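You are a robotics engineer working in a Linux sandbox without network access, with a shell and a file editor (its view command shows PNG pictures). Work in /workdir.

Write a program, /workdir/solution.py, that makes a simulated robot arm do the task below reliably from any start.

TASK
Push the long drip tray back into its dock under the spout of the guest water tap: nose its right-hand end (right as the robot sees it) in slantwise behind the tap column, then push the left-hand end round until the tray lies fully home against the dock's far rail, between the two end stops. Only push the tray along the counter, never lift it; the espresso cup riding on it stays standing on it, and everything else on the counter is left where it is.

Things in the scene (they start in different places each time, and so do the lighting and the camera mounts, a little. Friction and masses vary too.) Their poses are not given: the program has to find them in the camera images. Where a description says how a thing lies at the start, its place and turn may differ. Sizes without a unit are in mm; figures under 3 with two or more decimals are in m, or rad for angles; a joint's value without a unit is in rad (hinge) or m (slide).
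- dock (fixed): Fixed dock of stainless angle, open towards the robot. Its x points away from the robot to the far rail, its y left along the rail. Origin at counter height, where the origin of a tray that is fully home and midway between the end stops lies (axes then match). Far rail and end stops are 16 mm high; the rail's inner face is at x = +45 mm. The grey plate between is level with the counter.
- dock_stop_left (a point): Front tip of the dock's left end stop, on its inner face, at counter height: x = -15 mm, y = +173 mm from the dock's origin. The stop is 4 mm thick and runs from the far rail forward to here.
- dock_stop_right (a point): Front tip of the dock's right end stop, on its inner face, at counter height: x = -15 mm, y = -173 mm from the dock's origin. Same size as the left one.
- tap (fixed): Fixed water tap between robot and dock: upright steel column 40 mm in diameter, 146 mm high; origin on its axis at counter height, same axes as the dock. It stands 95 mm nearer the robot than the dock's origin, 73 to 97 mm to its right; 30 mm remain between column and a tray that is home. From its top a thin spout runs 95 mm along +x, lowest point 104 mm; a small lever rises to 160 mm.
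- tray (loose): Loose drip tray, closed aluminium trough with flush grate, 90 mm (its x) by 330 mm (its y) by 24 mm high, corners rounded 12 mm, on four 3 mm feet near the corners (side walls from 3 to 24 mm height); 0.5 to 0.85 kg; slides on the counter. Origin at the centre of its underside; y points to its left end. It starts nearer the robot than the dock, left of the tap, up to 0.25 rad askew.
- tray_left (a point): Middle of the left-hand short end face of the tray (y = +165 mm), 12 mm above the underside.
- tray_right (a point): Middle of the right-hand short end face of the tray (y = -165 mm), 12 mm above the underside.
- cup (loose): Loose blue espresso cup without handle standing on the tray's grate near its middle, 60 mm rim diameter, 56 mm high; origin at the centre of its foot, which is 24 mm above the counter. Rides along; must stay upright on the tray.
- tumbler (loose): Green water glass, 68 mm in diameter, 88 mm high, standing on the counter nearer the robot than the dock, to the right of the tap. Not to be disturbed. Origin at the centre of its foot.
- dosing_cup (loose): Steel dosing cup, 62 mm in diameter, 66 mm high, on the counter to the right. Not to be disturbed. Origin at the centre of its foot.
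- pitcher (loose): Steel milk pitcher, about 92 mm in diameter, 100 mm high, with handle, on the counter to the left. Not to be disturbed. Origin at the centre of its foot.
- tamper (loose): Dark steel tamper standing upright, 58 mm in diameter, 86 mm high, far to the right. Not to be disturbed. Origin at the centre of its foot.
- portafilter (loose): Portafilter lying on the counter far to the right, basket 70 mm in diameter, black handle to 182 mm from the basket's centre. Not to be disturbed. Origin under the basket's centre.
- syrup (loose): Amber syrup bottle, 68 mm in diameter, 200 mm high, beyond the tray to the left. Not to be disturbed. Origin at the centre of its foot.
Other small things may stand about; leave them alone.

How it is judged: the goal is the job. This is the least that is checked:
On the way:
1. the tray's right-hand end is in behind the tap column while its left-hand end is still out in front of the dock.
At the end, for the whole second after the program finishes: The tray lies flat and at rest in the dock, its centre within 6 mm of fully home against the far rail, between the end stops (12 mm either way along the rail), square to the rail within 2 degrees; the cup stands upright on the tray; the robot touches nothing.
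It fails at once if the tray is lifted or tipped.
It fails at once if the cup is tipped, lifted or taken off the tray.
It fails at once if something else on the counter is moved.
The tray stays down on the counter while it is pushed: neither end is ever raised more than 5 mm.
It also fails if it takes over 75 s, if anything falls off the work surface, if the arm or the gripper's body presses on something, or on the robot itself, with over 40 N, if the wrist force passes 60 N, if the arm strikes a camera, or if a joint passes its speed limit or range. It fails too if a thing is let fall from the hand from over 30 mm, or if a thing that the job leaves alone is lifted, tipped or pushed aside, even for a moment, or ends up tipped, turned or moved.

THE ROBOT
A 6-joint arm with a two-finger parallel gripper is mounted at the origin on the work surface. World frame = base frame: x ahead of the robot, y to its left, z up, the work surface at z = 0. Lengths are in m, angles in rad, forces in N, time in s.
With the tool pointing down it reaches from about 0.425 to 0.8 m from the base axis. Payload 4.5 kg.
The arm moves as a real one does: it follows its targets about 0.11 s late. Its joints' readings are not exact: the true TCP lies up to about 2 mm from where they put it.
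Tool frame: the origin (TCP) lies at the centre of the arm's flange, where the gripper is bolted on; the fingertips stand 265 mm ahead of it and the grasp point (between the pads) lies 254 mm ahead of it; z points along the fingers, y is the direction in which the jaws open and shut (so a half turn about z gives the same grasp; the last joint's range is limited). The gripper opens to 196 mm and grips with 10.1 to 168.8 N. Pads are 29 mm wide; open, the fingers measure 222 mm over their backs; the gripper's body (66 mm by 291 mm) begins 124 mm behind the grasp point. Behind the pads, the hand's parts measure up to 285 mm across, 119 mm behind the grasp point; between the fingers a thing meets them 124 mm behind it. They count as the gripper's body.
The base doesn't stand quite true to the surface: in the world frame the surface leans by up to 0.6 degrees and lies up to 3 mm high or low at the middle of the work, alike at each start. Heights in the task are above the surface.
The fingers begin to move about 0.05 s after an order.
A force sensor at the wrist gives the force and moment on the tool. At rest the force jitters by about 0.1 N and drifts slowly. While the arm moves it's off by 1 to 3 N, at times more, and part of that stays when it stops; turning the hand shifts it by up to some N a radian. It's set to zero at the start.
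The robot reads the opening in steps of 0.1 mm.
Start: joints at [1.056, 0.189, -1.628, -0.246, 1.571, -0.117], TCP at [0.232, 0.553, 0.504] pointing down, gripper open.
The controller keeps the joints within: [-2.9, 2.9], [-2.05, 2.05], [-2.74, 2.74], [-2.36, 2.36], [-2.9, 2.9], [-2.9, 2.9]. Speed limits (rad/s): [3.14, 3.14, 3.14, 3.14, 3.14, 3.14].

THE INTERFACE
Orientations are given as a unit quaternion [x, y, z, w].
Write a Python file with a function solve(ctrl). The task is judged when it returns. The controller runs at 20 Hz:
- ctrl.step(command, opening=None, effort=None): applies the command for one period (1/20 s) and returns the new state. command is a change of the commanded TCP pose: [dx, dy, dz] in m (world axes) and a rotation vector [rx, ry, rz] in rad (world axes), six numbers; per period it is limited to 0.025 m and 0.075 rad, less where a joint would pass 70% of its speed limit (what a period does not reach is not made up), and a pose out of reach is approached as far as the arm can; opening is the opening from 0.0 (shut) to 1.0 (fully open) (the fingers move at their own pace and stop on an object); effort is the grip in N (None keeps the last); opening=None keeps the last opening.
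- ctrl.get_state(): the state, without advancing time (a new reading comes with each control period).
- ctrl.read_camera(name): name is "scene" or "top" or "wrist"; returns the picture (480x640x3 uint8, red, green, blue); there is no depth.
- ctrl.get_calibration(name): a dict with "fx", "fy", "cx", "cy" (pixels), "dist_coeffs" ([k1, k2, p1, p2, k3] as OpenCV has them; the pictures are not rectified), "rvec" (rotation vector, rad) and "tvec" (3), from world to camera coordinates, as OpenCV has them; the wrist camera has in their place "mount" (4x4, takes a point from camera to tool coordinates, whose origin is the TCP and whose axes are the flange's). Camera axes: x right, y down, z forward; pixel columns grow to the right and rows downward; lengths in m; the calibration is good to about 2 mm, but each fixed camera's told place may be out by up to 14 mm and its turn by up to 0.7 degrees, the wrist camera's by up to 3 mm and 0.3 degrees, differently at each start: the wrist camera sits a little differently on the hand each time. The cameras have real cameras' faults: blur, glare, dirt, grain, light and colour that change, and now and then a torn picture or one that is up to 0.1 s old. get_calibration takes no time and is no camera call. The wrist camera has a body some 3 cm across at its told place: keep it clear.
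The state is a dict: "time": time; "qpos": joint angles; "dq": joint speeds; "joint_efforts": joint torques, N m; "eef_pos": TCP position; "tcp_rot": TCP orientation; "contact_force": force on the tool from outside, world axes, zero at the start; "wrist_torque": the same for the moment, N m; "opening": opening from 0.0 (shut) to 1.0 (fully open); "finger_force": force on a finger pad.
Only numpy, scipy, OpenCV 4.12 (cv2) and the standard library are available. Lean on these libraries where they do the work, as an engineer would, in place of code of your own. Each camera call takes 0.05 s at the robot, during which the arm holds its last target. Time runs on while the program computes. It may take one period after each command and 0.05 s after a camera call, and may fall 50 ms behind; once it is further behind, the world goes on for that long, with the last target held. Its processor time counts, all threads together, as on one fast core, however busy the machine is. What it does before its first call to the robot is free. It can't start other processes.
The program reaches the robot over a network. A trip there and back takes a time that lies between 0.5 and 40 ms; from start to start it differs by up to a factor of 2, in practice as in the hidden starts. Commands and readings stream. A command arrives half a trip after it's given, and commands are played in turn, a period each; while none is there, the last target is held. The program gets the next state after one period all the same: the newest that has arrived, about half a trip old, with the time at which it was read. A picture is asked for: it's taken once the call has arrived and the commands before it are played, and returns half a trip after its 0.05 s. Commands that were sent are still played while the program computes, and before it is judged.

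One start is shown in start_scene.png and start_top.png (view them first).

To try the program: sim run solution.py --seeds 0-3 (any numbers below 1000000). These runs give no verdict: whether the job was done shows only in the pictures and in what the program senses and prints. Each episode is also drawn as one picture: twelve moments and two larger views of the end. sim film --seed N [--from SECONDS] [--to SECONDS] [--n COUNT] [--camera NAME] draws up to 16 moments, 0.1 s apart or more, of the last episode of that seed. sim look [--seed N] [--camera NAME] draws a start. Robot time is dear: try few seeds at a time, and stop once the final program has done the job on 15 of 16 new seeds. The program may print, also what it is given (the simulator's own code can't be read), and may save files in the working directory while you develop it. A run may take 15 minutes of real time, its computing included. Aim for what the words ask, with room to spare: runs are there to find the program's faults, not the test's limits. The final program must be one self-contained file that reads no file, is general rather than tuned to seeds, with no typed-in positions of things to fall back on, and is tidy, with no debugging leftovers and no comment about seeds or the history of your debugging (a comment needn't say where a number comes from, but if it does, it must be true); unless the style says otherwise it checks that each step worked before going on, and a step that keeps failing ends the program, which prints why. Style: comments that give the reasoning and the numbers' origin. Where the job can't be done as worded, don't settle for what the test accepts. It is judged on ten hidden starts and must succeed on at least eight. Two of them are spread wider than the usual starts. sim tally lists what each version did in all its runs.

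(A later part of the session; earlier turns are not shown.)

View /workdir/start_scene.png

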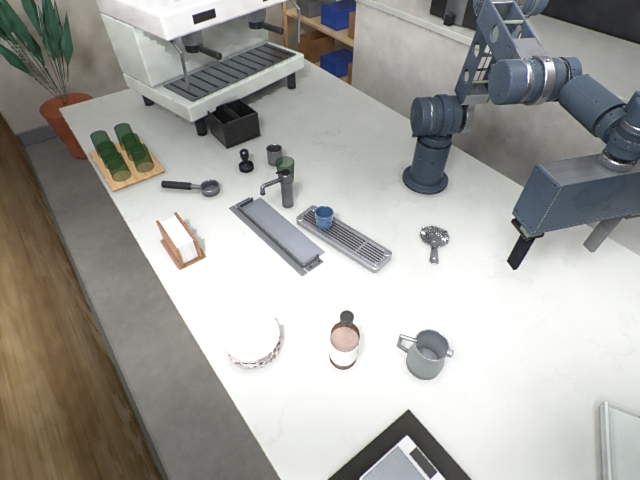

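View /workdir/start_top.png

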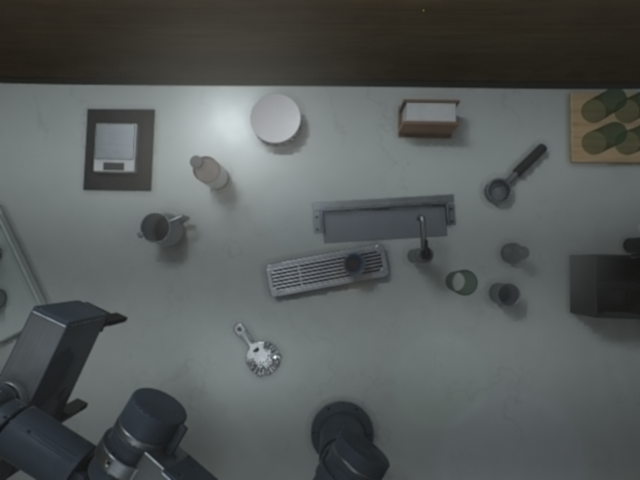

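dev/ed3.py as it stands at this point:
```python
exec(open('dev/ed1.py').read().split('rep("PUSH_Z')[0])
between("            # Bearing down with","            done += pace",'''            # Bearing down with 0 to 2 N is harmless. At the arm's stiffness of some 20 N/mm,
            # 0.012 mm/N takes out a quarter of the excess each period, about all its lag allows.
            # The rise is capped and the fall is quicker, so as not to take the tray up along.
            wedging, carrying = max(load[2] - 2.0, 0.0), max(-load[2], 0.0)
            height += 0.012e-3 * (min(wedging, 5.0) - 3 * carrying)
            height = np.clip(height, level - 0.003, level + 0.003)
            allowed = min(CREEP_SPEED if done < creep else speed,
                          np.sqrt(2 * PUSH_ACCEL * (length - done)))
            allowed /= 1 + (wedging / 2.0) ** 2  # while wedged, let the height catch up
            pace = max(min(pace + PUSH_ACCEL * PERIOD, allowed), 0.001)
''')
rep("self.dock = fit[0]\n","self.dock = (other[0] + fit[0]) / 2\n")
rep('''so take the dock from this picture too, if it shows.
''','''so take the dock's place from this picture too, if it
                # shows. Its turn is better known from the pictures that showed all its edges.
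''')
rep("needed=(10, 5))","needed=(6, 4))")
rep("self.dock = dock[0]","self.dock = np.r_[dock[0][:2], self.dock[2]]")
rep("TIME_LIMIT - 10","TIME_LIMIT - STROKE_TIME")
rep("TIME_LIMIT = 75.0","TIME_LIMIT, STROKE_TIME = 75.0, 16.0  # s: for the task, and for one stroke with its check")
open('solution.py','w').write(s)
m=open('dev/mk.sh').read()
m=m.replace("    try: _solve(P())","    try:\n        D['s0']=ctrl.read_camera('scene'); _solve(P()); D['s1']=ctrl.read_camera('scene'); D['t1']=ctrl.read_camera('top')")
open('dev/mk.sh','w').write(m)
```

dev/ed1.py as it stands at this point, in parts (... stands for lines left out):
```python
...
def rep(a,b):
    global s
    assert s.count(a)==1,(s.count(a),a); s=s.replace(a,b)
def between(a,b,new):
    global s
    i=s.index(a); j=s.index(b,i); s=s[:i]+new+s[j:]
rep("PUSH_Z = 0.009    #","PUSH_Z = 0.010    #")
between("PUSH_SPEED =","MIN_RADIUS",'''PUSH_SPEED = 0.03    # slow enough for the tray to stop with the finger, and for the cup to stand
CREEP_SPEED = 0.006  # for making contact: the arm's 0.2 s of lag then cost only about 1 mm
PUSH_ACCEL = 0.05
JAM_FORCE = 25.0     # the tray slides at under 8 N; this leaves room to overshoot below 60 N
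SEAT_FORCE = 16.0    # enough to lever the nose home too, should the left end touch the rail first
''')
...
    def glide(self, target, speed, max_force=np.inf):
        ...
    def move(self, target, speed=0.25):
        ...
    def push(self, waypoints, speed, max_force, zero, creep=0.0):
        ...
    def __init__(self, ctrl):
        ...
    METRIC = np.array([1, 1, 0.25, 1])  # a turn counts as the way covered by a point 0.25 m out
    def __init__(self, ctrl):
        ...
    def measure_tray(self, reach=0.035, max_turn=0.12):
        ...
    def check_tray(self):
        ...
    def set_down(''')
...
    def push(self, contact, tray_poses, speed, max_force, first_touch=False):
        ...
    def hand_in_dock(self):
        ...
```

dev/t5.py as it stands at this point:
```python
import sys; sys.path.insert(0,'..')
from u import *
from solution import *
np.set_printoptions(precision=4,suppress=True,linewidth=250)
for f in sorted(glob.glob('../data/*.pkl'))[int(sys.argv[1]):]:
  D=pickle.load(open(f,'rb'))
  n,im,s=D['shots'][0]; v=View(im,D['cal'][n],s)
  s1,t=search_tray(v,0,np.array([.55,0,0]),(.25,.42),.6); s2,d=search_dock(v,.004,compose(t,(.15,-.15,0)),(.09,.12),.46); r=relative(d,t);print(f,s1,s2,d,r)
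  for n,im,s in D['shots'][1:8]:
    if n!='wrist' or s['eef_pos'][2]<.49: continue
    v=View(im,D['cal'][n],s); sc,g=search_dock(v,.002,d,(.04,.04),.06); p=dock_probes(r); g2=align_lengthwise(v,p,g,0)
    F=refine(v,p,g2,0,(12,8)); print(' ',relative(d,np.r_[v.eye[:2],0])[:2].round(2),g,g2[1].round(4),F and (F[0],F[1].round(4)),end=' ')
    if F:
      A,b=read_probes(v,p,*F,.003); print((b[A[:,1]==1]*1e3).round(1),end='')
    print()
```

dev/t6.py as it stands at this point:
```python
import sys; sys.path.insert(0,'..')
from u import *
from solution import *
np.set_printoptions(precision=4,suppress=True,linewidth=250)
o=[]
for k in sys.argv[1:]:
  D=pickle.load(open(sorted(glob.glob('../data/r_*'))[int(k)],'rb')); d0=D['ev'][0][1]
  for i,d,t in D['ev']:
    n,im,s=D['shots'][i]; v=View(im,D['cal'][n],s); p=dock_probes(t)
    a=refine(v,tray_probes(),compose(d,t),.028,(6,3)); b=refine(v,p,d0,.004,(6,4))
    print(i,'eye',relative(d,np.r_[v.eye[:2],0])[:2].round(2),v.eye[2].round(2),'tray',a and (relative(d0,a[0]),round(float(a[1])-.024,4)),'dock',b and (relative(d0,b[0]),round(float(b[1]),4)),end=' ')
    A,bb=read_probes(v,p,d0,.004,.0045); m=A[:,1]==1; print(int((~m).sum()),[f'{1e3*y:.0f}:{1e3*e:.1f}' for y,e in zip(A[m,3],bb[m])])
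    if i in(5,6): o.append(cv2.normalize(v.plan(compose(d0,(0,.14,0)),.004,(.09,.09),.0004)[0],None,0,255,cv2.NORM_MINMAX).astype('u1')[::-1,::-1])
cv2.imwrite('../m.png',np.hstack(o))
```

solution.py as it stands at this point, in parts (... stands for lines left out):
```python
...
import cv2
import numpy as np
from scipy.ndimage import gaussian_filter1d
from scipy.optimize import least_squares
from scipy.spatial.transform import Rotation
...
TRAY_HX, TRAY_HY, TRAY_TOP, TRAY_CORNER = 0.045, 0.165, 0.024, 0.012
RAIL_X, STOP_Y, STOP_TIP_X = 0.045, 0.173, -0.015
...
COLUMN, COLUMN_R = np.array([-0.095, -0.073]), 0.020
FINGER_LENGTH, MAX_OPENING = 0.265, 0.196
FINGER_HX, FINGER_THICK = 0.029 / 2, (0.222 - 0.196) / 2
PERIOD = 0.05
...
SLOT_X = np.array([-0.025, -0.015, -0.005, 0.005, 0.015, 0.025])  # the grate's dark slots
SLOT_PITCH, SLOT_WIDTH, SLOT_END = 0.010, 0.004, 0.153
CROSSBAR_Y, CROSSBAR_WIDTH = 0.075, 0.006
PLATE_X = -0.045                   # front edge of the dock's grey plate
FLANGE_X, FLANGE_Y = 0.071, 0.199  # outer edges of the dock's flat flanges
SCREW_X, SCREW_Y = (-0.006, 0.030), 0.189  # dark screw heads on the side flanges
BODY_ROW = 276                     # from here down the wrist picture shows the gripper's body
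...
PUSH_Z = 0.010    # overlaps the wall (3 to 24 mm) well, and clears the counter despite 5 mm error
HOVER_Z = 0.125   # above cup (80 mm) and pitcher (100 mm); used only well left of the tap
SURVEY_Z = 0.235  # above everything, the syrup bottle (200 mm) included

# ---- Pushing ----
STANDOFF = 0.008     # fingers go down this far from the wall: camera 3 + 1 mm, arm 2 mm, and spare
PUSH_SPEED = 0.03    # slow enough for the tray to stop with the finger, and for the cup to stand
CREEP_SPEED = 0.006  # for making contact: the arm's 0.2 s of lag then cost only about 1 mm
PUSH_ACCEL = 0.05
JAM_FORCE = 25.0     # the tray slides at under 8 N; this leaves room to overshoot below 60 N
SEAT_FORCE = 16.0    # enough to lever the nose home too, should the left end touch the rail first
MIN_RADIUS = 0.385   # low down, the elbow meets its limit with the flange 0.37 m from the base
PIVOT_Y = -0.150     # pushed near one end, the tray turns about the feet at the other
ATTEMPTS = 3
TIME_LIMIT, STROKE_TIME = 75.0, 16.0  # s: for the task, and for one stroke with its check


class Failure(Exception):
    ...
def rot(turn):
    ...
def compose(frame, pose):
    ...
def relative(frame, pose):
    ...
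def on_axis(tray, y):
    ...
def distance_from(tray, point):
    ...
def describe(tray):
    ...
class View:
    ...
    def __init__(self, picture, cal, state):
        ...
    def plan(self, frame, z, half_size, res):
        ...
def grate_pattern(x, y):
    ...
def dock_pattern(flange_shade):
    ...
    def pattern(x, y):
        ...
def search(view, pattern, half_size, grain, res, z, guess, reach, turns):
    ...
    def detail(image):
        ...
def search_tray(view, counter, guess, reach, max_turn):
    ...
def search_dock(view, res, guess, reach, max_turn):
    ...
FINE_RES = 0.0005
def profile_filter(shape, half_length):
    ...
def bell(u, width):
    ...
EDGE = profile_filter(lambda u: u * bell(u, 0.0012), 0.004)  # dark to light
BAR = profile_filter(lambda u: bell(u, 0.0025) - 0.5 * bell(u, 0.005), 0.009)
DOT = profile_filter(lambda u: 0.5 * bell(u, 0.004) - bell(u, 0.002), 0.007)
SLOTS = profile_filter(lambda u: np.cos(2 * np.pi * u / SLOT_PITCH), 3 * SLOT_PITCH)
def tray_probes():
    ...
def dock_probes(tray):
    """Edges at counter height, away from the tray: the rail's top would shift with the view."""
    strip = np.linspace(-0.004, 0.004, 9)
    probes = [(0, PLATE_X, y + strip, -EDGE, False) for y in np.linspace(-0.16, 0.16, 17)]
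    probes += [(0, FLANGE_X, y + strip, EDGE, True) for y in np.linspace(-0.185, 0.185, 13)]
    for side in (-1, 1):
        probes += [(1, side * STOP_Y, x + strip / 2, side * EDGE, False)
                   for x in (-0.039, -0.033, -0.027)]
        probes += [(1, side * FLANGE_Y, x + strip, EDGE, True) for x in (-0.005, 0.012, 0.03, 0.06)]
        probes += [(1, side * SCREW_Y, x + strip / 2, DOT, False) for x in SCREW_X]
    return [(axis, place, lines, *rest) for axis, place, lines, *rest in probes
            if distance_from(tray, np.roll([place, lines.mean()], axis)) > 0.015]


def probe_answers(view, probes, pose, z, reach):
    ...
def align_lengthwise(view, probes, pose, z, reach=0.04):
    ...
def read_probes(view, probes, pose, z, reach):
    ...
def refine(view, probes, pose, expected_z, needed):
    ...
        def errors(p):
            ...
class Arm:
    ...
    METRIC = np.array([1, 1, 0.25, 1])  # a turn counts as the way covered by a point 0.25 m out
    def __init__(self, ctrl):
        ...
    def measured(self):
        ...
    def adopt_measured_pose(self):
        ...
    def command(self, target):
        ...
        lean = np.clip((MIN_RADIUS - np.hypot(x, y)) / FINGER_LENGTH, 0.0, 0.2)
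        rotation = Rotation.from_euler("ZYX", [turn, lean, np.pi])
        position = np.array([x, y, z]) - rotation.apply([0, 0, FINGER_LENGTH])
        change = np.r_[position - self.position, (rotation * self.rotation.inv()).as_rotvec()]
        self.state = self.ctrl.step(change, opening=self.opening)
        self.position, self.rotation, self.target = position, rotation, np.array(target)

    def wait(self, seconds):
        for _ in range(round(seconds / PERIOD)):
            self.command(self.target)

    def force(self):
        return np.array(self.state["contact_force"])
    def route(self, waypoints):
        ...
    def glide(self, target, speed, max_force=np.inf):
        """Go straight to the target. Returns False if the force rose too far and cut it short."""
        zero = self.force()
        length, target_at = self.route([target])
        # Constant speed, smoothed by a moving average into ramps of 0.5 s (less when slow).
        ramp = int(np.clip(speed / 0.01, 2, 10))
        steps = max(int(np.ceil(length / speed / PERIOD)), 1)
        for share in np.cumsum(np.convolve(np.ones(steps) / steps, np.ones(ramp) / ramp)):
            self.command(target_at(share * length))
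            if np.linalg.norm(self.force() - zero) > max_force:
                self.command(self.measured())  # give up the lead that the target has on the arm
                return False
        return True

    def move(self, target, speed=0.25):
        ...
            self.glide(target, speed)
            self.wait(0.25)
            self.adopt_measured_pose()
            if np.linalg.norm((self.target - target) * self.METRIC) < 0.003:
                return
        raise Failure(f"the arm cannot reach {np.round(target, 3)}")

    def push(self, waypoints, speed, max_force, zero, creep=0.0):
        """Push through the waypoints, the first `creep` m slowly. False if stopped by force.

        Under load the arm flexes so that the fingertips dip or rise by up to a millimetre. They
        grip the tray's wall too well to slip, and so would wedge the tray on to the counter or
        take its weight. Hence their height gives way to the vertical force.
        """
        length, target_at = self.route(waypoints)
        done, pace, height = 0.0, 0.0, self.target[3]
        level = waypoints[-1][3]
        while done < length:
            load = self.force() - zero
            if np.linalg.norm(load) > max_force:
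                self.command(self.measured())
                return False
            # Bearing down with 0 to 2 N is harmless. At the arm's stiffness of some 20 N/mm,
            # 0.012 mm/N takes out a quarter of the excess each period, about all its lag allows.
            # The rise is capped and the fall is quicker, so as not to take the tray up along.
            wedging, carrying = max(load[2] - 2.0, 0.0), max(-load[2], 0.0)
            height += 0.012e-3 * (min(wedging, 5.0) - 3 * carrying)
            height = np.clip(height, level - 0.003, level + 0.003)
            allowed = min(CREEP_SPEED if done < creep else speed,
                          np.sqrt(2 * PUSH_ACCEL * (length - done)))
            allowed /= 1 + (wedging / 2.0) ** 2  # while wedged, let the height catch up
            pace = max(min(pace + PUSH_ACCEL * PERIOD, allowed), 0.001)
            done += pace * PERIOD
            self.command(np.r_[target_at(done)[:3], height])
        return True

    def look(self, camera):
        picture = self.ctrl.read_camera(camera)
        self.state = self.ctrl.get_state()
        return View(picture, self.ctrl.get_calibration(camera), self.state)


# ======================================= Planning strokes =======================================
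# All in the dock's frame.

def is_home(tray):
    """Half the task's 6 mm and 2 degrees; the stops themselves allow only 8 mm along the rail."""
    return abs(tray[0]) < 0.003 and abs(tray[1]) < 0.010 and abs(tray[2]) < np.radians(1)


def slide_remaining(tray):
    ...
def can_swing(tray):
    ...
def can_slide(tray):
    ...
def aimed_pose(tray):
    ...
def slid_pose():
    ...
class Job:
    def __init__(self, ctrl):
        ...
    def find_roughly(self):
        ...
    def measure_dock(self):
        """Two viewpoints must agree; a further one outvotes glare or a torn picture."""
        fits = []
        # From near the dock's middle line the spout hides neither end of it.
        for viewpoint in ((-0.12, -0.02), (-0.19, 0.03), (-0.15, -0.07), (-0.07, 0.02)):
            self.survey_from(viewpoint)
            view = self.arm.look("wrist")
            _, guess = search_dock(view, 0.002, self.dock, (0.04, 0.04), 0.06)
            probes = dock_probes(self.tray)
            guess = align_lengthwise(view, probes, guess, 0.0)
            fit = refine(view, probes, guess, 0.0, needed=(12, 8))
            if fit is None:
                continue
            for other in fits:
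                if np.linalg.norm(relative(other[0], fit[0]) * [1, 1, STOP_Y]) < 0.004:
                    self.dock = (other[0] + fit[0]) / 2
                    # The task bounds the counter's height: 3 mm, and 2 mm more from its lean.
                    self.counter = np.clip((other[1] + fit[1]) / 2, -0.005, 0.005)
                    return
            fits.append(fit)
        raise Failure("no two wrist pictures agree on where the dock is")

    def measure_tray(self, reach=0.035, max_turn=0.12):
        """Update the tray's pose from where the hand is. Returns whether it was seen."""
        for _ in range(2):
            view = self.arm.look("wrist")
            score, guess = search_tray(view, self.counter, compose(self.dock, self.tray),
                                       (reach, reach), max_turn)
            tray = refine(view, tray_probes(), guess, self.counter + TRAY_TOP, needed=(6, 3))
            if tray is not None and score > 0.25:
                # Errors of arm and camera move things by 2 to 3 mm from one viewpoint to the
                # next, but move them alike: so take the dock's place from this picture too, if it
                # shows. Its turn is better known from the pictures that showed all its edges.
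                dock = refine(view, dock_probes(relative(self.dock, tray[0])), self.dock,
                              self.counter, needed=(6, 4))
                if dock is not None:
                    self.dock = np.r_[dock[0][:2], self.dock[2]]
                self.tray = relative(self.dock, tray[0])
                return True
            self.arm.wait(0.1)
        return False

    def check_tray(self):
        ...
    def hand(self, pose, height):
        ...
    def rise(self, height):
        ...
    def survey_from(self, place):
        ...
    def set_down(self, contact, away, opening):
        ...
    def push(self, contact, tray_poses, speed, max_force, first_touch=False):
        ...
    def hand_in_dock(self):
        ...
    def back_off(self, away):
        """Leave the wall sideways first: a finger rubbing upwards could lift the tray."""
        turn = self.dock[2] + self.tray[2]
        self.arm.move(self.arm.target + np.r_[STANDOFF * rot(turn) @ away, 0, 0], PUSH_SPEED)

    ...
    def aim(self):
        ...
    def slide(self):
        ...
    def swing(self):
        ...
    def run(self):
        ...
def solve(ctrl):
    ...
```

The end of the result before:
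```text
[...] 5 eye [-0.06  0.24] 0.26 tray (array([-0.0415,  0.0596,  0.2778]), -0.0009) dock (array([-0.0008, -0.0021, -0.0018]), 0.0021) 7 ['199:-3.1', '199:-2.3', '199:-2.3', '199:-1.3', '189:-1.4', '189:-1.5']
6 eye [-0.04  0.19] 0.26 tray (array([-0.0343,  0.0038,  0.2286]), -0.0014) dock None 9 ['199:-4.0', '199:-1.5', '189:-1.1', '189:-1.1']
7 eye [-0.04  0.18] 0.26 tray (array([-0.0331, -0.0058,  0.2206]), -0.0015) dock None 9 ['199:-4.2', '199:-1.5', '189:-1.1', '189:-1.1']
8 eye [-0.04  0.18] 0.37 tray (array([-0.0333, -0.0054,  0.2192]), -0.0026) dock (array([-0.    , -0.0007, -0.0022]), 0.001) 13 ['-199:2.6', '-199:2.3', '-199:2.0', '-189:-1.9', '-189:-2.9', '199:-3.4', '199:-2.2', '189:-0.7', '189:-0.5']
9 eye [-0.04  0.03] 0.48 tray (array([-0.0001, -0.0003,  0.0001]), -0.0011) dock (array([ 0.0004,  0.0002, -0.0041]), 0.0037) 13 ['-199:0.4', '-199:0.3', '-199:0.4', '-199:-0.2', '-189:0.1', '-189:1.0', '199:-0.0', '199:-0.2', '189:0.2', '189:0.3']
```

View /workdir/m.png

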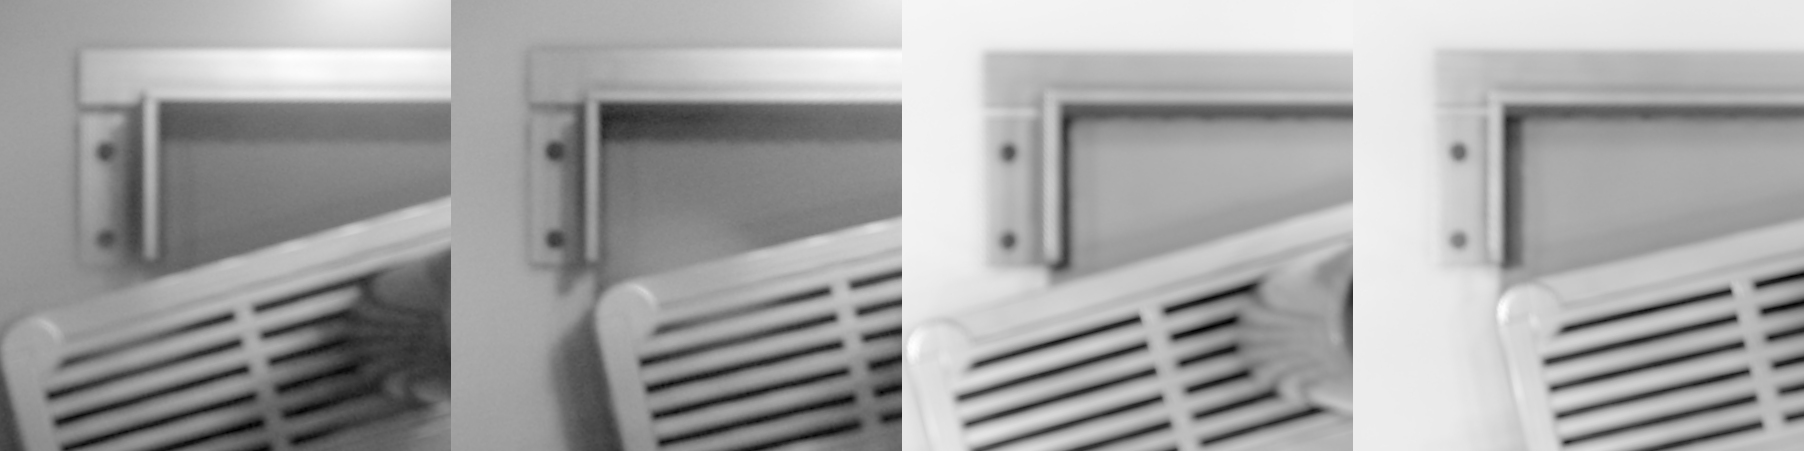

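```bash
cd /workdir; cat > dev/ed4.py <<'E'
exec(open('dev/ed1.py').read().split('rep("PUSH_Z')[0])
between("    def push(self, waypoints","    def look(self",'''    def push(self, waypoints, speed, max_force, zero, creep=0.0):
        """Push through the waypoints, the first `creep` m slowly. False if brought to a stop.

        Pushing outwards flexes the arm so that the fingertips dip, and inwards so that they
        rise. They grip the tray's wall too well to slip, and so would wedge the tray on to the
        counter or take its weight. Hence their height is steered to keep the vertical force low.
        """
        length, target_at = self.route(waypoints)
        level, deadline = waypoints[-1][3], self.state["time"] + length / speed + 8.0
        outwards = self.target[:2] / np.linalg.norm(self.target[:2])

        def dip(load):
            # Some 0.17 mm a newton were measured. A little less is made up, and only for loads
            # that sliding accounts for, since too much would raise the tray.
            return 0.15e-3 * np.clip(-load[:2] @ outwards, -5.0, 5.0)

        done, pace, flex = 0.0, 0.0, dip(self.force() - zero)
        height = self.target[3] - flex
        while done < length:
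            load = self.force() - zero
            if np.linalg.norm(load) > max_force or self.state["time"] > deadline:
                self.relax()
                return False
            flex += 0.5 * (dip(load) - flex)
            # Feedback does the rest. Bearing down with up to 2 N is harmless. At some 20 N/mm,
            # 0.01 mm/N takes out a fifth of the excess each period, about all the lag allows.
            # The rise is capped and the fall is quicker, so as not to take the tray up along.
            wedging, carrying = max(load[2] - 2.0, 0.0), max(-load[2], 0.0)
            height += 0.01e-3 * (min(wedging, 5.0) - 2.5 * carrying)
            height = np.clip(height, level - 0.003, level + 0.003)
            allowed = min(CREEP_SPEED if done < creep else speed,
                          np.sqrt(2 * PUSH_ACCEL * (length - done)))
            allowed *= max(1 - wedging / 4.0, 0.0)  # while wedged, wait for the height
            pace = min(pace + PUSH_ACCEL * PERIOD, allowed)
            done += pace * PERIOD
            self.command(np.r_[target_at(done)[:3], height + flex])
        return True

''')
rep('''                self.command(self.measured())  # give up the lead that the target has on the arm
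''','''                self.relax()
''')
rep('''    def wait(self''','''    def relax(self):
        """Take the load off by giving up the lead that the target has on the arm."""
        self.command(self.measured())

    def wait(self''')
rep('''        turn = self.dock[2] + self.tray[2]
''','''        turn = self.dock[2] + self.tray[2]
        self.arm.relax()
''')
rep("CREEP_SPEED = 0.006","CREEP_SPEED = 0.005")
rep("JAM_FORCE = 25.0     # the tray slides at under 8 N;","JAM_FORCE = 30.0     # the tray slides at under 10 N;")
rep("SEAT_FORCE = 16.0    # enough to lever the nose home too, should the left end touch the rail first","SEAT_FORCE = 15.0    # twice what swinging the left end takes, so it means the rail")
rep('''        probes += [(1, side * FLANGE_Y, x + strip, EDGE, True) for x in (-0.005, 0.012, 0.03, 0.06)]
        probes += [(1, side * SCREW_Y, x + strip / 2, DOT, False) for x in SCREW_X]
''','''        for x in SCREW_X:
            probes += [(0, x, side * SCREW_Y + strip / 2, DOT, False),
                       (1, side * SCREW_Y, x + strip / 2, DOT, False)]
''')
rep("needed=(6, 4))","needed=(6, 2))"); rep("needed=(12, 8))","needed=(12, 6))")
rep('"""Edges at counter height, away from the tray: the rail\'s top would shift with the view."""','"""Marks at counter height, away from the tray: the rail\'s top would shift with the view."""')
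open('solution.py','w').write(s)
E
python3 dev/ed4.py; cd dev; python3 t6.py -1 -2 -3 -4 | cut -c1-210;  sed -i 's/(12,8)/(12,6)/; s/print((b\[A\[:,1\]==1\]\*1e3).round(1)/print((b[A[:,1]==1]*1e3).round(1),(b[(A[:,0]==1)\&(abs(abs(A[:,2])-.189)<1e-4)]*1e3).round(1)/' t5.py; sed -i 's/refine(v,p,d0,.004,(6,4))/refine(v,p,d0,.004,(6,2))/' t6.py; python3 t5.py 0
```

```bash
cd /workdir/dev; python3 t6.py -1 -2 -3 -4 | cut -c1-150
```

```text
3 eye [-0.13  0.04] 0.48 tray (array([-0.1186,  0.1615, -0.0171]), 0.0041) dock (array([ 0.    , -0.0003, -0.0008]), 0.0048) 33 ['-173:-0.4', '-173:-0.7', '-173:-0.5', '-189:-0.8', '-189:-0.8', '173:-0.5', '173
4 eye [-0.07  0.16] 0.38 tray (array([-0.0588,  0.132 ,  0.2553]), 0.0025) dock (array([-0.0002,  0.0005, -0.0032]), 0.0034) 22 ['-173:1.1', '-173:1.1', '-173:1.2', '-189:-3.7', '-189:4.1', '189:0.2', '189:0.3'
5 eye [-0.06  0.24] 0.26 tray (array([-0.0407,  0.0628,  0.2751]), 0.0013) dock None 9 ['189:-1.0', '189:-0.8']
6 eye [-0.04  0.18] 0.26 tray (array([-0.0339,  0.0049,  0.2295]), 0.001) dock None 11 ['189:-0.1', '189:0.0']
7 eye [-0.04  0.18] 0.26 tray (array([-0.0332, -0.0008,  0.225 ]), 0.001) dock None 11 ['189:-0.2', '189:0.0']
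8 eye [-0.04  0.18] 0.38 tray (array([-0.0329, -0.001 ,  0.2248]), 0.0004) dock None 16 ['189:-0.2', '189:-0.1']
9 eye [-0.04  0.04] 0.49 tray (array([0.0008, 0.0041, 0.0022]), 0.0015) dock (array([ 0.0013,  0.0001, -0.0071]), 0.0053) 15 ['-189:-0.6', '-189:-0.6', '189:0.1', '189:0.4']
3 eye [-0.12  0.05] 0.48 tray (array([-0.1368,  0.1695,  0.1347]), 0.0036) dock (array([ 0.0001,  0.0002, -0.0013]), 0.0037) 33 ['-173:0.7', '-173:0.6', '-173:0.5', '-189:0.2', '-189:0.8', '173:-0.6', '173:-0.7
4 eye [-0.07  0.17] 0.37 tray (array([-0.0621,  0.14  ,  0.2809]), 0.0012) dock (array([-0.0005,  0.0001, -0.0037]), 0.0016) 22 ['-173:2.6', '-173:2.6', '-173:2.6', '-189:-2.3', '189:-0.5', '189:-0.3']
5 eye [-0.06  0.24] 0.26 tray (array([-0.0415,  0.0596,  0.2778]), -0.0009) dock None 9 ['189:-1.4', '189:-1.5']
6 eye [-0.04  0.19] 0.26 tray (array([-0.0343,  0.0038,  0.2286]), -0.0014) dock None 11 ['189:-1.1', '189:-1.1']
7 eye [-0.04  0.18] 0.26 tray (array([-0.0331, -0.0058,  0.2206]), -0.0015) dock None 11 ['189:-1.1', '189:-1.1']
8 eye [-0.04  0.18] 0.37 tray (array([-0.0333, -0.0054,  0.2192]), -0.0026) dock (array([-0.0015, -0.0006, -0.0025]), 0.0058) 16 ['-189:-1.9', '-189:-2.9', '189:-0.7', '189:-0.5']
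9 eye [-0.04  0.03] 0.48 tray (array([-0.0001, -0.0003,  0.0001]), -0.0011) dock (array([ 0.0003,  0.0005, -0.0022]), 0.0033) 17 ['-189:0.1', '-189:1.0', '189:0.2', '189:0.3']
3 eye [-0.11  0.03] 0.48 tray (array([-0.1305,  0.1674,  0.2283]), 0.0069) dock (array([0.0002, 0.0002, 0.0002]), 0.0052) 30 ['-173:-0.4', '-173:-0.5', '-173:-0.3', '-189:0.2', '-189:0.3', '173:0.4', '173:0.3',
4 eye [-0.08  0.17] 0.38 tray (array([-0.0713,  0.1397,  0.3077]), 0.0038) dock None 22 ['-173:-1.3', '-173:-1.5', '-173:-1.6', '189:-0.9', '189:-0.9']
5 eye [-0.07  0.24] 0.26 tray (array([-0.0429,  0.0606,  0.2989]), 0.0022) dock None 9 ['189:-1.6', '189:-1.6']
6 eye [-0.04  0.19] 0.26 tray (array([-0.0334,  0.0055,  0.2317]), 0.0019) dock None 10 ['189:-0.8', '189:-0.6']
7 eye [-0.04  0.18] 0.26 tray (array([-0.0317, -0.0039,  0.2205]), 0.0018) dock None 11 ['189:-0.7', '189:-0.6']
8 eye [-0.04  0.18] 0.38 tray (array([-0.0324, -0.0041,  0.2198]), 0.001) dock None 17 ['189:-0.7', '189:-0.6']
9 eye [-0.04  0.03] 0.49 tray (array([-0.0323, -0.0022,  0.2184]), 0.0019) dock (array([0.0007, 0.0005, 0.    ]), 0.0057) 17 ['-189:-0.2', '-189:-0.2', '189:1.1', '189:1.0']
10 eye [-0.04  0.03] 0.49 tray (array([-0.0324, -0.0019,  0.2186]), 0.0019) dock (array([0.    , 0.0004, 0.0009]), 0.0057) 17 ['-189:-0.4', '-189:-0.3', '189:1.0', '189:1.0']
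11 eye [-0.04  0.03] 0.49 tray (array([ 0.0004,  0.0002, -0.0016]), 0.0012) dock (array([0.0003, 0.0004, 0.0011]), 0.0059) 17 ['-189:-0.5', '-189:-0.4', '189:1.1', '189:1.1']
3 eye [-0.12  0.04] 0.48 tray (array([-0.136 ,  0.1733, -0.1459]), 0.005) dock (array([ 0.0002, -0.0005, -0.0008]), 0.0064) 33 ['-173:-1.1', '-173:-1.6', '-173:-1.5', '-189:-1.2', '-189:-1.3', '173:-0.0', '173:
4 eye [-0.07  0.18] 0.38 tray (array([-0.057 ,  0.141 ,  0.2132]), 0.0031) dock (array([-0.0003, -0.0019, -0.0061]), 0.0042) 22 ['-173:-2.0', '-173:-1.9', '-173:-1.9', '189:-1.9', '189:-1.6']
5 eye [-0.05  0.24] 0.26 tray (array([-0.0374,  0.0579,  0.2529]), 0.0012) dock None 9 ['189:-3.3', '189:-3.1']
6 eye [-0.04  0.19] 0.26 tray (array([-0.033 ,  0.0061,  0.2236]), 0.0008) dock None 11 ['189:-2.5', '189:-2.3']
7 eye [-0.04  0.18] 0.26 tray (array([-0.0321, -0.0037,  0.2177]), 0.0008) dock None 11 ['189:-2.1', '189:-2.1']
8 eye [-0.04  0.19] 0.38 tray (array([-0.0322, -0.0036,  0.2196]), -0.0002) dock None 15 ['-189:-0.3', '189:-1.9', '189:-1.9']
9 eye [-0.04  0.03] 0.49 tray (array([0.0004, 0.0013, 0.0023]), 0.0017) dock (array([ 0.001 , -0.0003, -0.0016]), 0.0058) 17 ['-189:-1.1', '-189:-1.0', '189:-0.2', '189:0.3']
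../data/a_1799215392.pkl 0.64964867 0.7703629 [0.6769 0.1041 0.12  ] [-0.1295  0.1636  0.14  ]
  [-0.13  0.02] [0.6882 0.0933 0.12  ] 0.0918 (array([0.6847, 0.0915, 0.1142]), np.float64(0.0044)) [ 0.2  0.3  0.6 -0.1 -0.4 -0.2 -0.3 -0.4  1.1  1.3] [1.6 0.6 1.3 0.7]
  [-0.08 -0.14] [0.6882 0.0933 0.12  ] 0.0933 (array([0.6851, 0.0913, 0.1155]), np.float64(0.0058)) [ 0.  -0.1 -0.  -0.3 -0.5  0.1  0.1  0.2  1.6  1.6] [1.2 0.1 1.1 1. ]
  [-0.21  0.03] [0.6902 0.0936 0.12  ] 0.0921 (array([0.6846, 0.0913, 0.1111]), np.float64(0.0038)) [ 0.2  0.1  0.3 -1.   0.2 -0.2 -0.2 -0.  -0.5  1.4] [2.5 1.6 1.6 1. ]
../data/a_1799215394.pkl 0.5875342 0.5272019 [ 0.6119 -0.0743 -0.14  ] [-0.1264  0.1647  0.18  ]
  [-0.09  0.17] [ 0.6022 -0.0711 -0.12  ] -0.0711 (array([ 0.6011, -0.0696, -0.127 ]), np.float64(0.0039)) [ 1.4  0.8  0.2 -0.1 -0.  -0.5 -0.1 -0.1 -0.1  0.3] [ 1.2 -0.1  0.9  0. ]
  [0.   0.03] [ 0.6027 -0.0671 -0.12  ] -0.0691 (array([ 0.6019, -0.0687, -0.1242]), np.float64(0.005)) [ 0.   0.3  0.1  0.1  0.3 -0.6 -0.5 -1.   0.   0. ] [ 0.3 -0.5  0.6 -0.2]
  [-0.17  0.16] [ 0.6046 -0.0692 -0.14  ] -0.0707 (array([ 0.6008, -0.0696, -0.1304]), np.float64(0.004)) [ 2.2  1.8  1.9 -0.   0.2 -0.6 -0.4 -0.1 -0.1  0.2] [2.2 0.7 1.1 0.3]
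../data/r_1799217080.6.pkl 0.5875342 0.5272019 [ 0.6119 -0.0743 -0.14  ] [-0.1264  0.1647  0.18  ]
  [-0.03  0.  ] [ 0.6027 -0.0671 -0.12  ] -0.0686 (array([ 0.6019, -0.0686, -0.1254]), np.float64(0.0048)) [ 0.2  0.2 -0.2  0.2  0.1 -0.4 -0.6 -0.5  0.2  0.2] [ 1.  -0.1  0.6  0. ]
  [-0.07  0.09] [ 0.6045 -0.0694 -0.12  ] -0.0698 (array([ 0.6015, -0.0685, -0.1269]), np.float64(0.0039)) [ 0.5  0.3  0.1  0.  -0.1 -1.  -0.8 -0.7  0.2  0. ] [1.3 0.2 0.9 0.3]
  [-0.07  0.09] [ 0.6045 -0.0694 -0.12  ] -0.0698 (array([ 0.6015, -0.0685, -0.1269]), np.float64(0.0038)) [ 0.4  0.3  0.3 -0.1 -0.1 -0.9 -0.7 -0.7  0.2  0.1] [1.2 0.4 0.9 0.3]
../data/r_1799217190.9.pkl 0.7141766 0.63024205 [ 0.6483  0.0377 -0.08  ] [-0.1362  0.176  -0.16  ]
  [-0.03  0.  ] [ 0.6483  0.0377 -0.08  ] 0.0342 (array([ 0.6456,  0.0346, -0.087 ]), np.float64(0.0061)) [ 0.  -0.   0.5  0.   0.2  0.1 -0.1 -0.3 -0.  -0.2] [ 1.  -0.2  0.4 -0.2]
  [-0.07  0.09] [ 0.6481  0.0357 -0.08  ] 0.0367 (array([ 0.6448,  0.0341, -0.0888]), np.float64(0.0072)) [ 0.9  0.1 -0.4  1.1  1.3 -0.3 -0.3 -0.3  0.1  0.2] [ 1.5  0.2  0.5 -0.3]
  [0.01 0.07] [ 0.6451  0.0239 -0.08  ] 0.0334 (array([ 0.6452,  0.0347, -0.0871]), np.float64(0.0055)) [-0.2 -0.1  0.1 -0.   0.2 -0.3  0.  -0.1  0.1  0.1] [ 1.3 -0.1  0.2 -0.4]
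  [0.01 0.07] [ 0.6451  0.0239 -0.08  ] 0.0334 (array([ 0.6452,  0.0347, -0.0876]), np.float64(0.0053)) [-0.2  0.1  0.4 -0.1  0.2 -0.3 -0.2  0.2  0.   0. ] [ 1.4  0.   0.3 -0.4]
  [0.01 0.07] [ 0.6451  0.0239 -0.08  ] 0.0334 (array([ 0.6451,  0.0347, -0.0873]), np.float64(0.0052)) [-0.   0.1  0.1 -0.2  0.2 -0.2 -0.1 -0.   0.2  0.1] [ 1.3  0.   0.4 -0.4]
  [0.01 0.07] [ 0.6451  0.0239 -0.08  ] 0.0334 (array([ 0.6453,  0.0346, -0.0873]), np.float64(0.0054)) [-0.2 -0.2  0.2  0.   0.3 -0.2 -0.3  0.1  0.1  0.2] [ 1.2 -0.1  0.2 -0.4]
  [-0.13  0.22] [ 0.6493  0.0275 -0.1   ] 0.0305 (array([ 0.6438,  0.0333, -0.0925]), np.float64(0.004)) [ 0.3  0.3  0.1 -0.4 -0.1  0.   0.2 -0.2 -0.2] [2.  0.9 0. ]
../data/r_1799217464.0.pkl 0.7141766 0.63024205 [ 0.6483  0.0377 -0.08  ] [-0.1362  0.176  -0.16  ]
  [-0.06  0.15] [ 0.6459  0.0138 -0.1   ] 0.0332 (array([ 0.6443,  0.0338, -0.0914]), np.float64(0.0055)) [ 1.4 -0.2 -0.2 -0.1  0.   0.1  0.3] [-0.   0.3 -0.4]
  [-0.12  0.07] [ 0.6512  0.0495 -0.08  ] 0.0335 None 
  [-0.05  0.  ] [ 0.6483  0.0377 -0.08  ] 0.0342 (array([ 0.6456,  0.0346, -0.0873]), np.float64(0.0062)) [-0.   0.1  0.4  0.2  0.1  0.1 -0.2 -0.3 -0.1 -0.1] [ 1.1 -0.2  0.6 -0.1]
  [-0.    0.08] [ 0.6451  0.0239 -0.08  ] 0.0324 (array([ 0.6451,  0.0345, -0.0866]), np.float64(0.0057)) [ 0.1 -0.1 -0.2  0.1  0.2 -0.4 -0.1 -0.1  0.1  0.2] [ 1.1 -0.1  0.3 -0.2]
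../data/r_1799217694.2.pkl 0.7141766 0.63024205 [ 0.6483  0.0377 -0.08  ] [-0.1362  0.176  -0.16  ]
  [-0.05 -0.02] [ 0.6495  0.0536 -0.08  ] 0.0342 (array([ 0.6458,  0.0346, -0.0862]), np.float64(0.0063)) [ 0.3  0.2  0.2 -0.1 -0.1 -0.2  0.1  0.  -1.  -0.9] [ 0.9 -0.4  0.9 -0.3]
  [-0.12  0.03] [ 0.6503  0.0375 -0.08  ] 0.033 (array([ 0.6452,  0.0343, -0.0882]), np.float64(0.0062)) [ 0.5 -0.1  0.1  0.3  0.3 -0.2 -0.2 -0.3 -0.1  0. ] [ 1.1 -0.   1.2  0.2]
  [-0.12  0.03] [ 0.6503  0.0375 -0.08  ] 0.033 (array([ 0.6452,  0.0344, -0.0885]), np.float64(0.0064)) [ 0.4 -0.1  0.2  0.4  0.3 -0.2 -0.2 -0.4 -0.4  0. ] [1.3 0.  1.1 0.2]
../data/r_1799217973.4.pkl 0.71646565 0.6000154 [ 0.5912 -0.0411  0.12  ] [-0.1334  0.166   0.24  ]
  [-0.05 -0.01] [ 0.5801 -0.0324  0.12  ] -0.0383 (array([ 0.5776, -0.0394,  0.1229]), np.float64(0.0061)) [-0.2  0.2  0.2 -0.3  0.  -0.2  0.1 -0.1  0.1  0.1] [ 0.9 -0.6  1.4  0.4]
  [-0.12  0.03] [ 0.5834 -0.0602  0.12  ] -0.0393 (array([ 0.5772, -0.0395,  0.123 ]), np.float64(0.0051)) [-0.2  0.  -0.   0.5  0.4 -0.1 -0.1 -0.1 -0.1  0.1] [ 0.9 -0.3  2.   1.1]
  [-0.12  0.03] [ 0.5834 -0.0602  0.12  ] -0.0393 (array([ 0.5773, -0.0396,  0.1231]), np.float64(0.0052)) [-0.1 -0.   0.   0.4  0.6 -0.1 -0.2 -0.2 -0.   0.2] [ 0.6 -0.   2.   1. ]
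../data/r_1799218114.2.pkl 0.6658183 0.7327758 [0.5603 0.0179 0.    ] [-0.1415  0.1676  0.14  ]
  [-0.05 -0.02] [0.5723 0.0039 0.    ] 0.0064 (array([0.57  , 0.0059, 0.0031]), np.float64(0.0028)) [ 0.   0.1 -0.2 -0.2  0.4 -0.1 -0.3 -0.1  0.4  0.8] [ 0.8 -0.3  1.1  0.6]
  [-0.11  0.03] [0.5723 0.0039 0.    ] 0.0054 (array([0.5697, 0.0061, 0.    ]), np.float64(0.004)) [ 0.3  0.2  0.2 -0.2  0.4 -0.9 -1.  -1.1 -0.2  0.1] [1.1 0.  1.  0.3]
  [-0.11  0.03] [0.5723 0.0039 0.    ] 0.0054 (array([0.5698, 0.0061, 0.0007]), np.float64(0.0037)) [ 0.2  0.2  0.1 -0.2  0.5 -0.8 -0.8 -1.  -0.1  0.3] [ 1.  -0.   1.2  0.3]
../data/r_1799218259.2.pkl 0.59460235 0.5604505 [ 0.5771  0.1075 -0.12  ] [-0.126  0.162 -0.   ]
  [-0.05 -0.02] [ 0.5811  0.0909 -0.12  ] 0.0964 (array([ 0.5798,  0.0968, -0.1235]), np.float64(0.0048)) [ 0.2  0.2  0.4 -0.2 -0.2 -0.1 -0.2  0.  -1.4  0.6] [1.3 0.1 1.2 0.4]
  [-0.12  0.03] [ 0.5881  0.1282 -0.14  ] 0.094 (array([ 0.5792,  0.0967, -0.124 ]), np.float64(0.0049)) [ 0.1 -0.1  0.2  0.  -0.1 -0.2  0.1  0.  -0.3  0.6] [1.4 0.3 1.7 0.6]
  [-0.12  0.03] [ 0.5881  0.1282 -0.14  ] 0.0945 (array([ 0.5793,  0.0968, -0.1239]), np.float64(0.0048)) [ 0.2 -0.   0.2 -0.1 -0.1 -0.5  0.1  0.  -0.4  0.6] [1.4 0.3 1.6 0.7]
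```

```text
3 eye [-0.13  0.04] 0.48 tray (array([-0.1186,  0.1615, -0.0171]), 0.0041) dock (array([ 0.    , -0.0003, -0.0008]), 0.0048) 33 ['-173:-0.4', '-173:-0
4 eye [-0.07  0.16] 0.38 tray (array([-0.0588,  0.132 ,  0.2553]), 0.0025) dock (array([-0.0002,  0.0005, -0.0032]), 0.0034) 22 ['-173:1.1', '-173:1.1
5 eye [-0.06  0.24] 0.26 tray (array([-0.0407,  0.0628,  0.2751]), 0.0013) dock (array([ 0.001 , -0.0017, -0.001 ]), 0.0002) 9 ['189:-1.0', '189:-0.8'
6 eye [-0.04  0.18] 0.26 tray (array([-0.0339,  0.0049,  0.2295]), 0.001) dock (array([ 0.0001, -0.    , -0.0013]), 0.0021) 11 ['189:-0.1', '189:0.0']
7 eye [-0.04  0.18] 0.26 tray (array([-0.0332, -0.0008,  0.225 ]), 0.001) dock (array([ 0.0002,  0.    , -0.001 ]), 0.002) 11 ['189:-0.2', '189:0.0']
8 eye [-0.04  0.18] 0.38 tray (array([-0.0329, -0.001 ,  0.2248]), 0.0004) dock (array([ 0.0003, -0.0001, -0.0016]), 0.0021) 16 ['189:-0.2', '189:-0.1
9 eye [-0.04  0.04] 0.49 tray (array([0.0008, 0.0041, 0.0022]), 0.0015) dock (array([ 0.0013,  0.0001, -0.0071]), 0.0053) 15 ['-189:-0.6', '-189:-0.6'
3 eye [-0.12  0.05] 0.48 tray (array([-0.1368,  0.1695,  0.1347]), 0.0036) dock (array([ 0.0001,  0.0002, -0.0013]), 0.0037) 33 ['-173:0.7', '-173:0.6
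4 eye [-0.07  0.17] 0.37 tray (array([-0.0621,  0.14  ,  0.2809]), 0.0012) dock (array([-0.0005,  0.0001, -0.0037]), 0.0016) 22 ['-173:2.6', '-173:2.6
5 eye [-0.06  0.24] 0.26 tray (array([-0.0415,  0.0596,  0.2778]), -0.0009) dock (array([-0.0002, -0.0021, -0.0023]), 0.0009) 9 ['189:-1.4', '189:-1.5
6 eye [-0.04  0.19] 0.26 tray (array([-0.0343,  0.0038,  0.2286]), -0.0014) dock (array([-0.0006, -0.001 , -0.0032]), 0.0024) 11 ['189:-1.1', '189:-1.
7 eye [-0.04  0.18] 0.26 tray (array([-0.0331, -0.0058,  0.2206]), -0.0015) dock (array([-0.0006, -0.001 , -0.003 ]), 0.0025) 11 ['189:-1.1', '189:-1.
8 eye [-0.04  0.18] 0.37 tray (array([-0.0333, -0.0054,  0.2192]), -0.0026) dock (array([-0.0015, -0.0006, -0.0025]), 0.0058) 16 ['-189:-1.9', '-189:-
9 eye [-0.04  0.03] 0.48 tray (array([-0.0001, -0.0003,  0.0001]), -0.0011) dock (array([ 0.0003,  0.0005, -0.0022]), 0.0033) 17 ['-189:0.1', '-189:1.
3 eye [-0.11  0.03] 0.48 tray (array([-0.1305,  0.1674,  0.2283]), 0.0069) dock (array([0.0002, 0.0002, 0.0002]), 0.0052) 30 ['-173:-0.4', '-173:-0.5'
4 eye [-0.08  0.17] 0.38 tray (array([-0.0713,  0.1397,  0.3077]), 0.0038) dock (array([ 0.0001,  0.0015, -0.0064]), 0.0075) 22 ['-173:-1.3', '-173:-1
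5 eye [-0.07  0.24] 0.26 tray (array([-0.0429,  0.0606,  0.2989]), 0.0022) dock (array([ 0.0006, -0.0012, -0.0046]), 0.0063) 9 ['189:-1.6', '189:-1.6'
6 eye [-0.04  0.19] 0.26 tray (array([-0.0334,  0.0055,  0.2317]), 0.0019) dock (array([ 0.0006, -0.0006, -0.0059]), 0.007) 10 ['189:-0.8', '189:-0.6'
7 eye [-0.04  0.18] 0.26 tray (array([-0.0317, -0.0039,  0.2205]), 0.0018) dock (array([ 0.0007, -0.0006, -0.0062]), 0.0069) 11 ['189:-0.7', '189:-0.6
8 eye [-0.04  0.18] 0.38 tray (array([-0.0324, -0.0041,  0.2198]), 0.001) dock (array([-0.0002, -0.0007, -0.0056]), 0.0089) 17 ['189:-0.7', '189:-0.6'
9 eye [-0.04  0.03] 0.49 tray (array([-0.0323, -0.0022,  0.2184]), 0.0019) dock (array([0.0007, 0.0005, 0.    ]), 0.0057) 17 ['-189:-0.2', '-189:-0.2'
10 eye [-0.04  0.03] 0.49 tray (array([-0.0324, -0.0019,  0.2186]), 0.0019) dock (array([0.    , 0.0004, 0.0009]), 0.0057) 17 ['-189:-0.4', '-189:-0.3
11 eye [-0.04  0.03] 0.49 tray (array([ 0.0004,  0.0002, -0.0016]), 0.0012) dock (array([0.0003, 0.0004, 0.0011]), 0.0059) 17 ['-189:-0.5', '-189:-0.4
3 eye [-0.12  0.04] 0.48 tray (array([-0.136 ,  0.1733, -0.1459]), 0.005) dock (array([ 0.0002, -0.0005, -0.0008]), 0.0064) 33 ['-173:-1.1', '-173:-1.
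4 eye [-0.07  0.18] 0.38 tray (array([-0.057 ,  0.141 ,  0.2132]), 0.0031) dock (array([-0.0003, -0.0019, -0.0061]), 0.0042) 22 ['-173:-2.0', '-173:-1
5 eye [-0.05  0.24] 0.26 tray (array([-0.0374,  0.0579,  0.2529]), 0.0012) dock (array([-0.0017, -0.0028, -0.0114]), 0.0054) 9 ['189:-3.3', '189:-3.1'
6 eye [-0.04  0.19] 0.26 tray (array([-0.033 ,  0.0061,  0.2236]), 0.0008) dock (array([-0.0006, -0.0023, -0.0078]), 0.0049) 11 ['189:-2.5', '189:-2.3
7 eye [-0.04  0.18] 0.26 tray (array([-0.0321, -0.0037,  0.2177]), 0.0008) dock (array([-0.0007, -0.0021, -0.0075]), 0.0055) 11 ['189:-2.1', '189:-2.1
8 eye [-0.04  0.19] 0.38 tray (array([-0.0322, -0.0036,  0.2196]), -0.0002) dock (array([-0.0002, -0.0018, -0.0053]), 0.003) 15 ['-189:-0.3', '189:-1.
9 eye [-0.04  0.03] 0.49 tray (array([0.0004, 0.0013, 0.0023]), 0.0017) dock (array([ 0.001 , -0.0003, -0.0016]), 0.0058) 17 ['-189:-1.1', '-189:-1.0'
```

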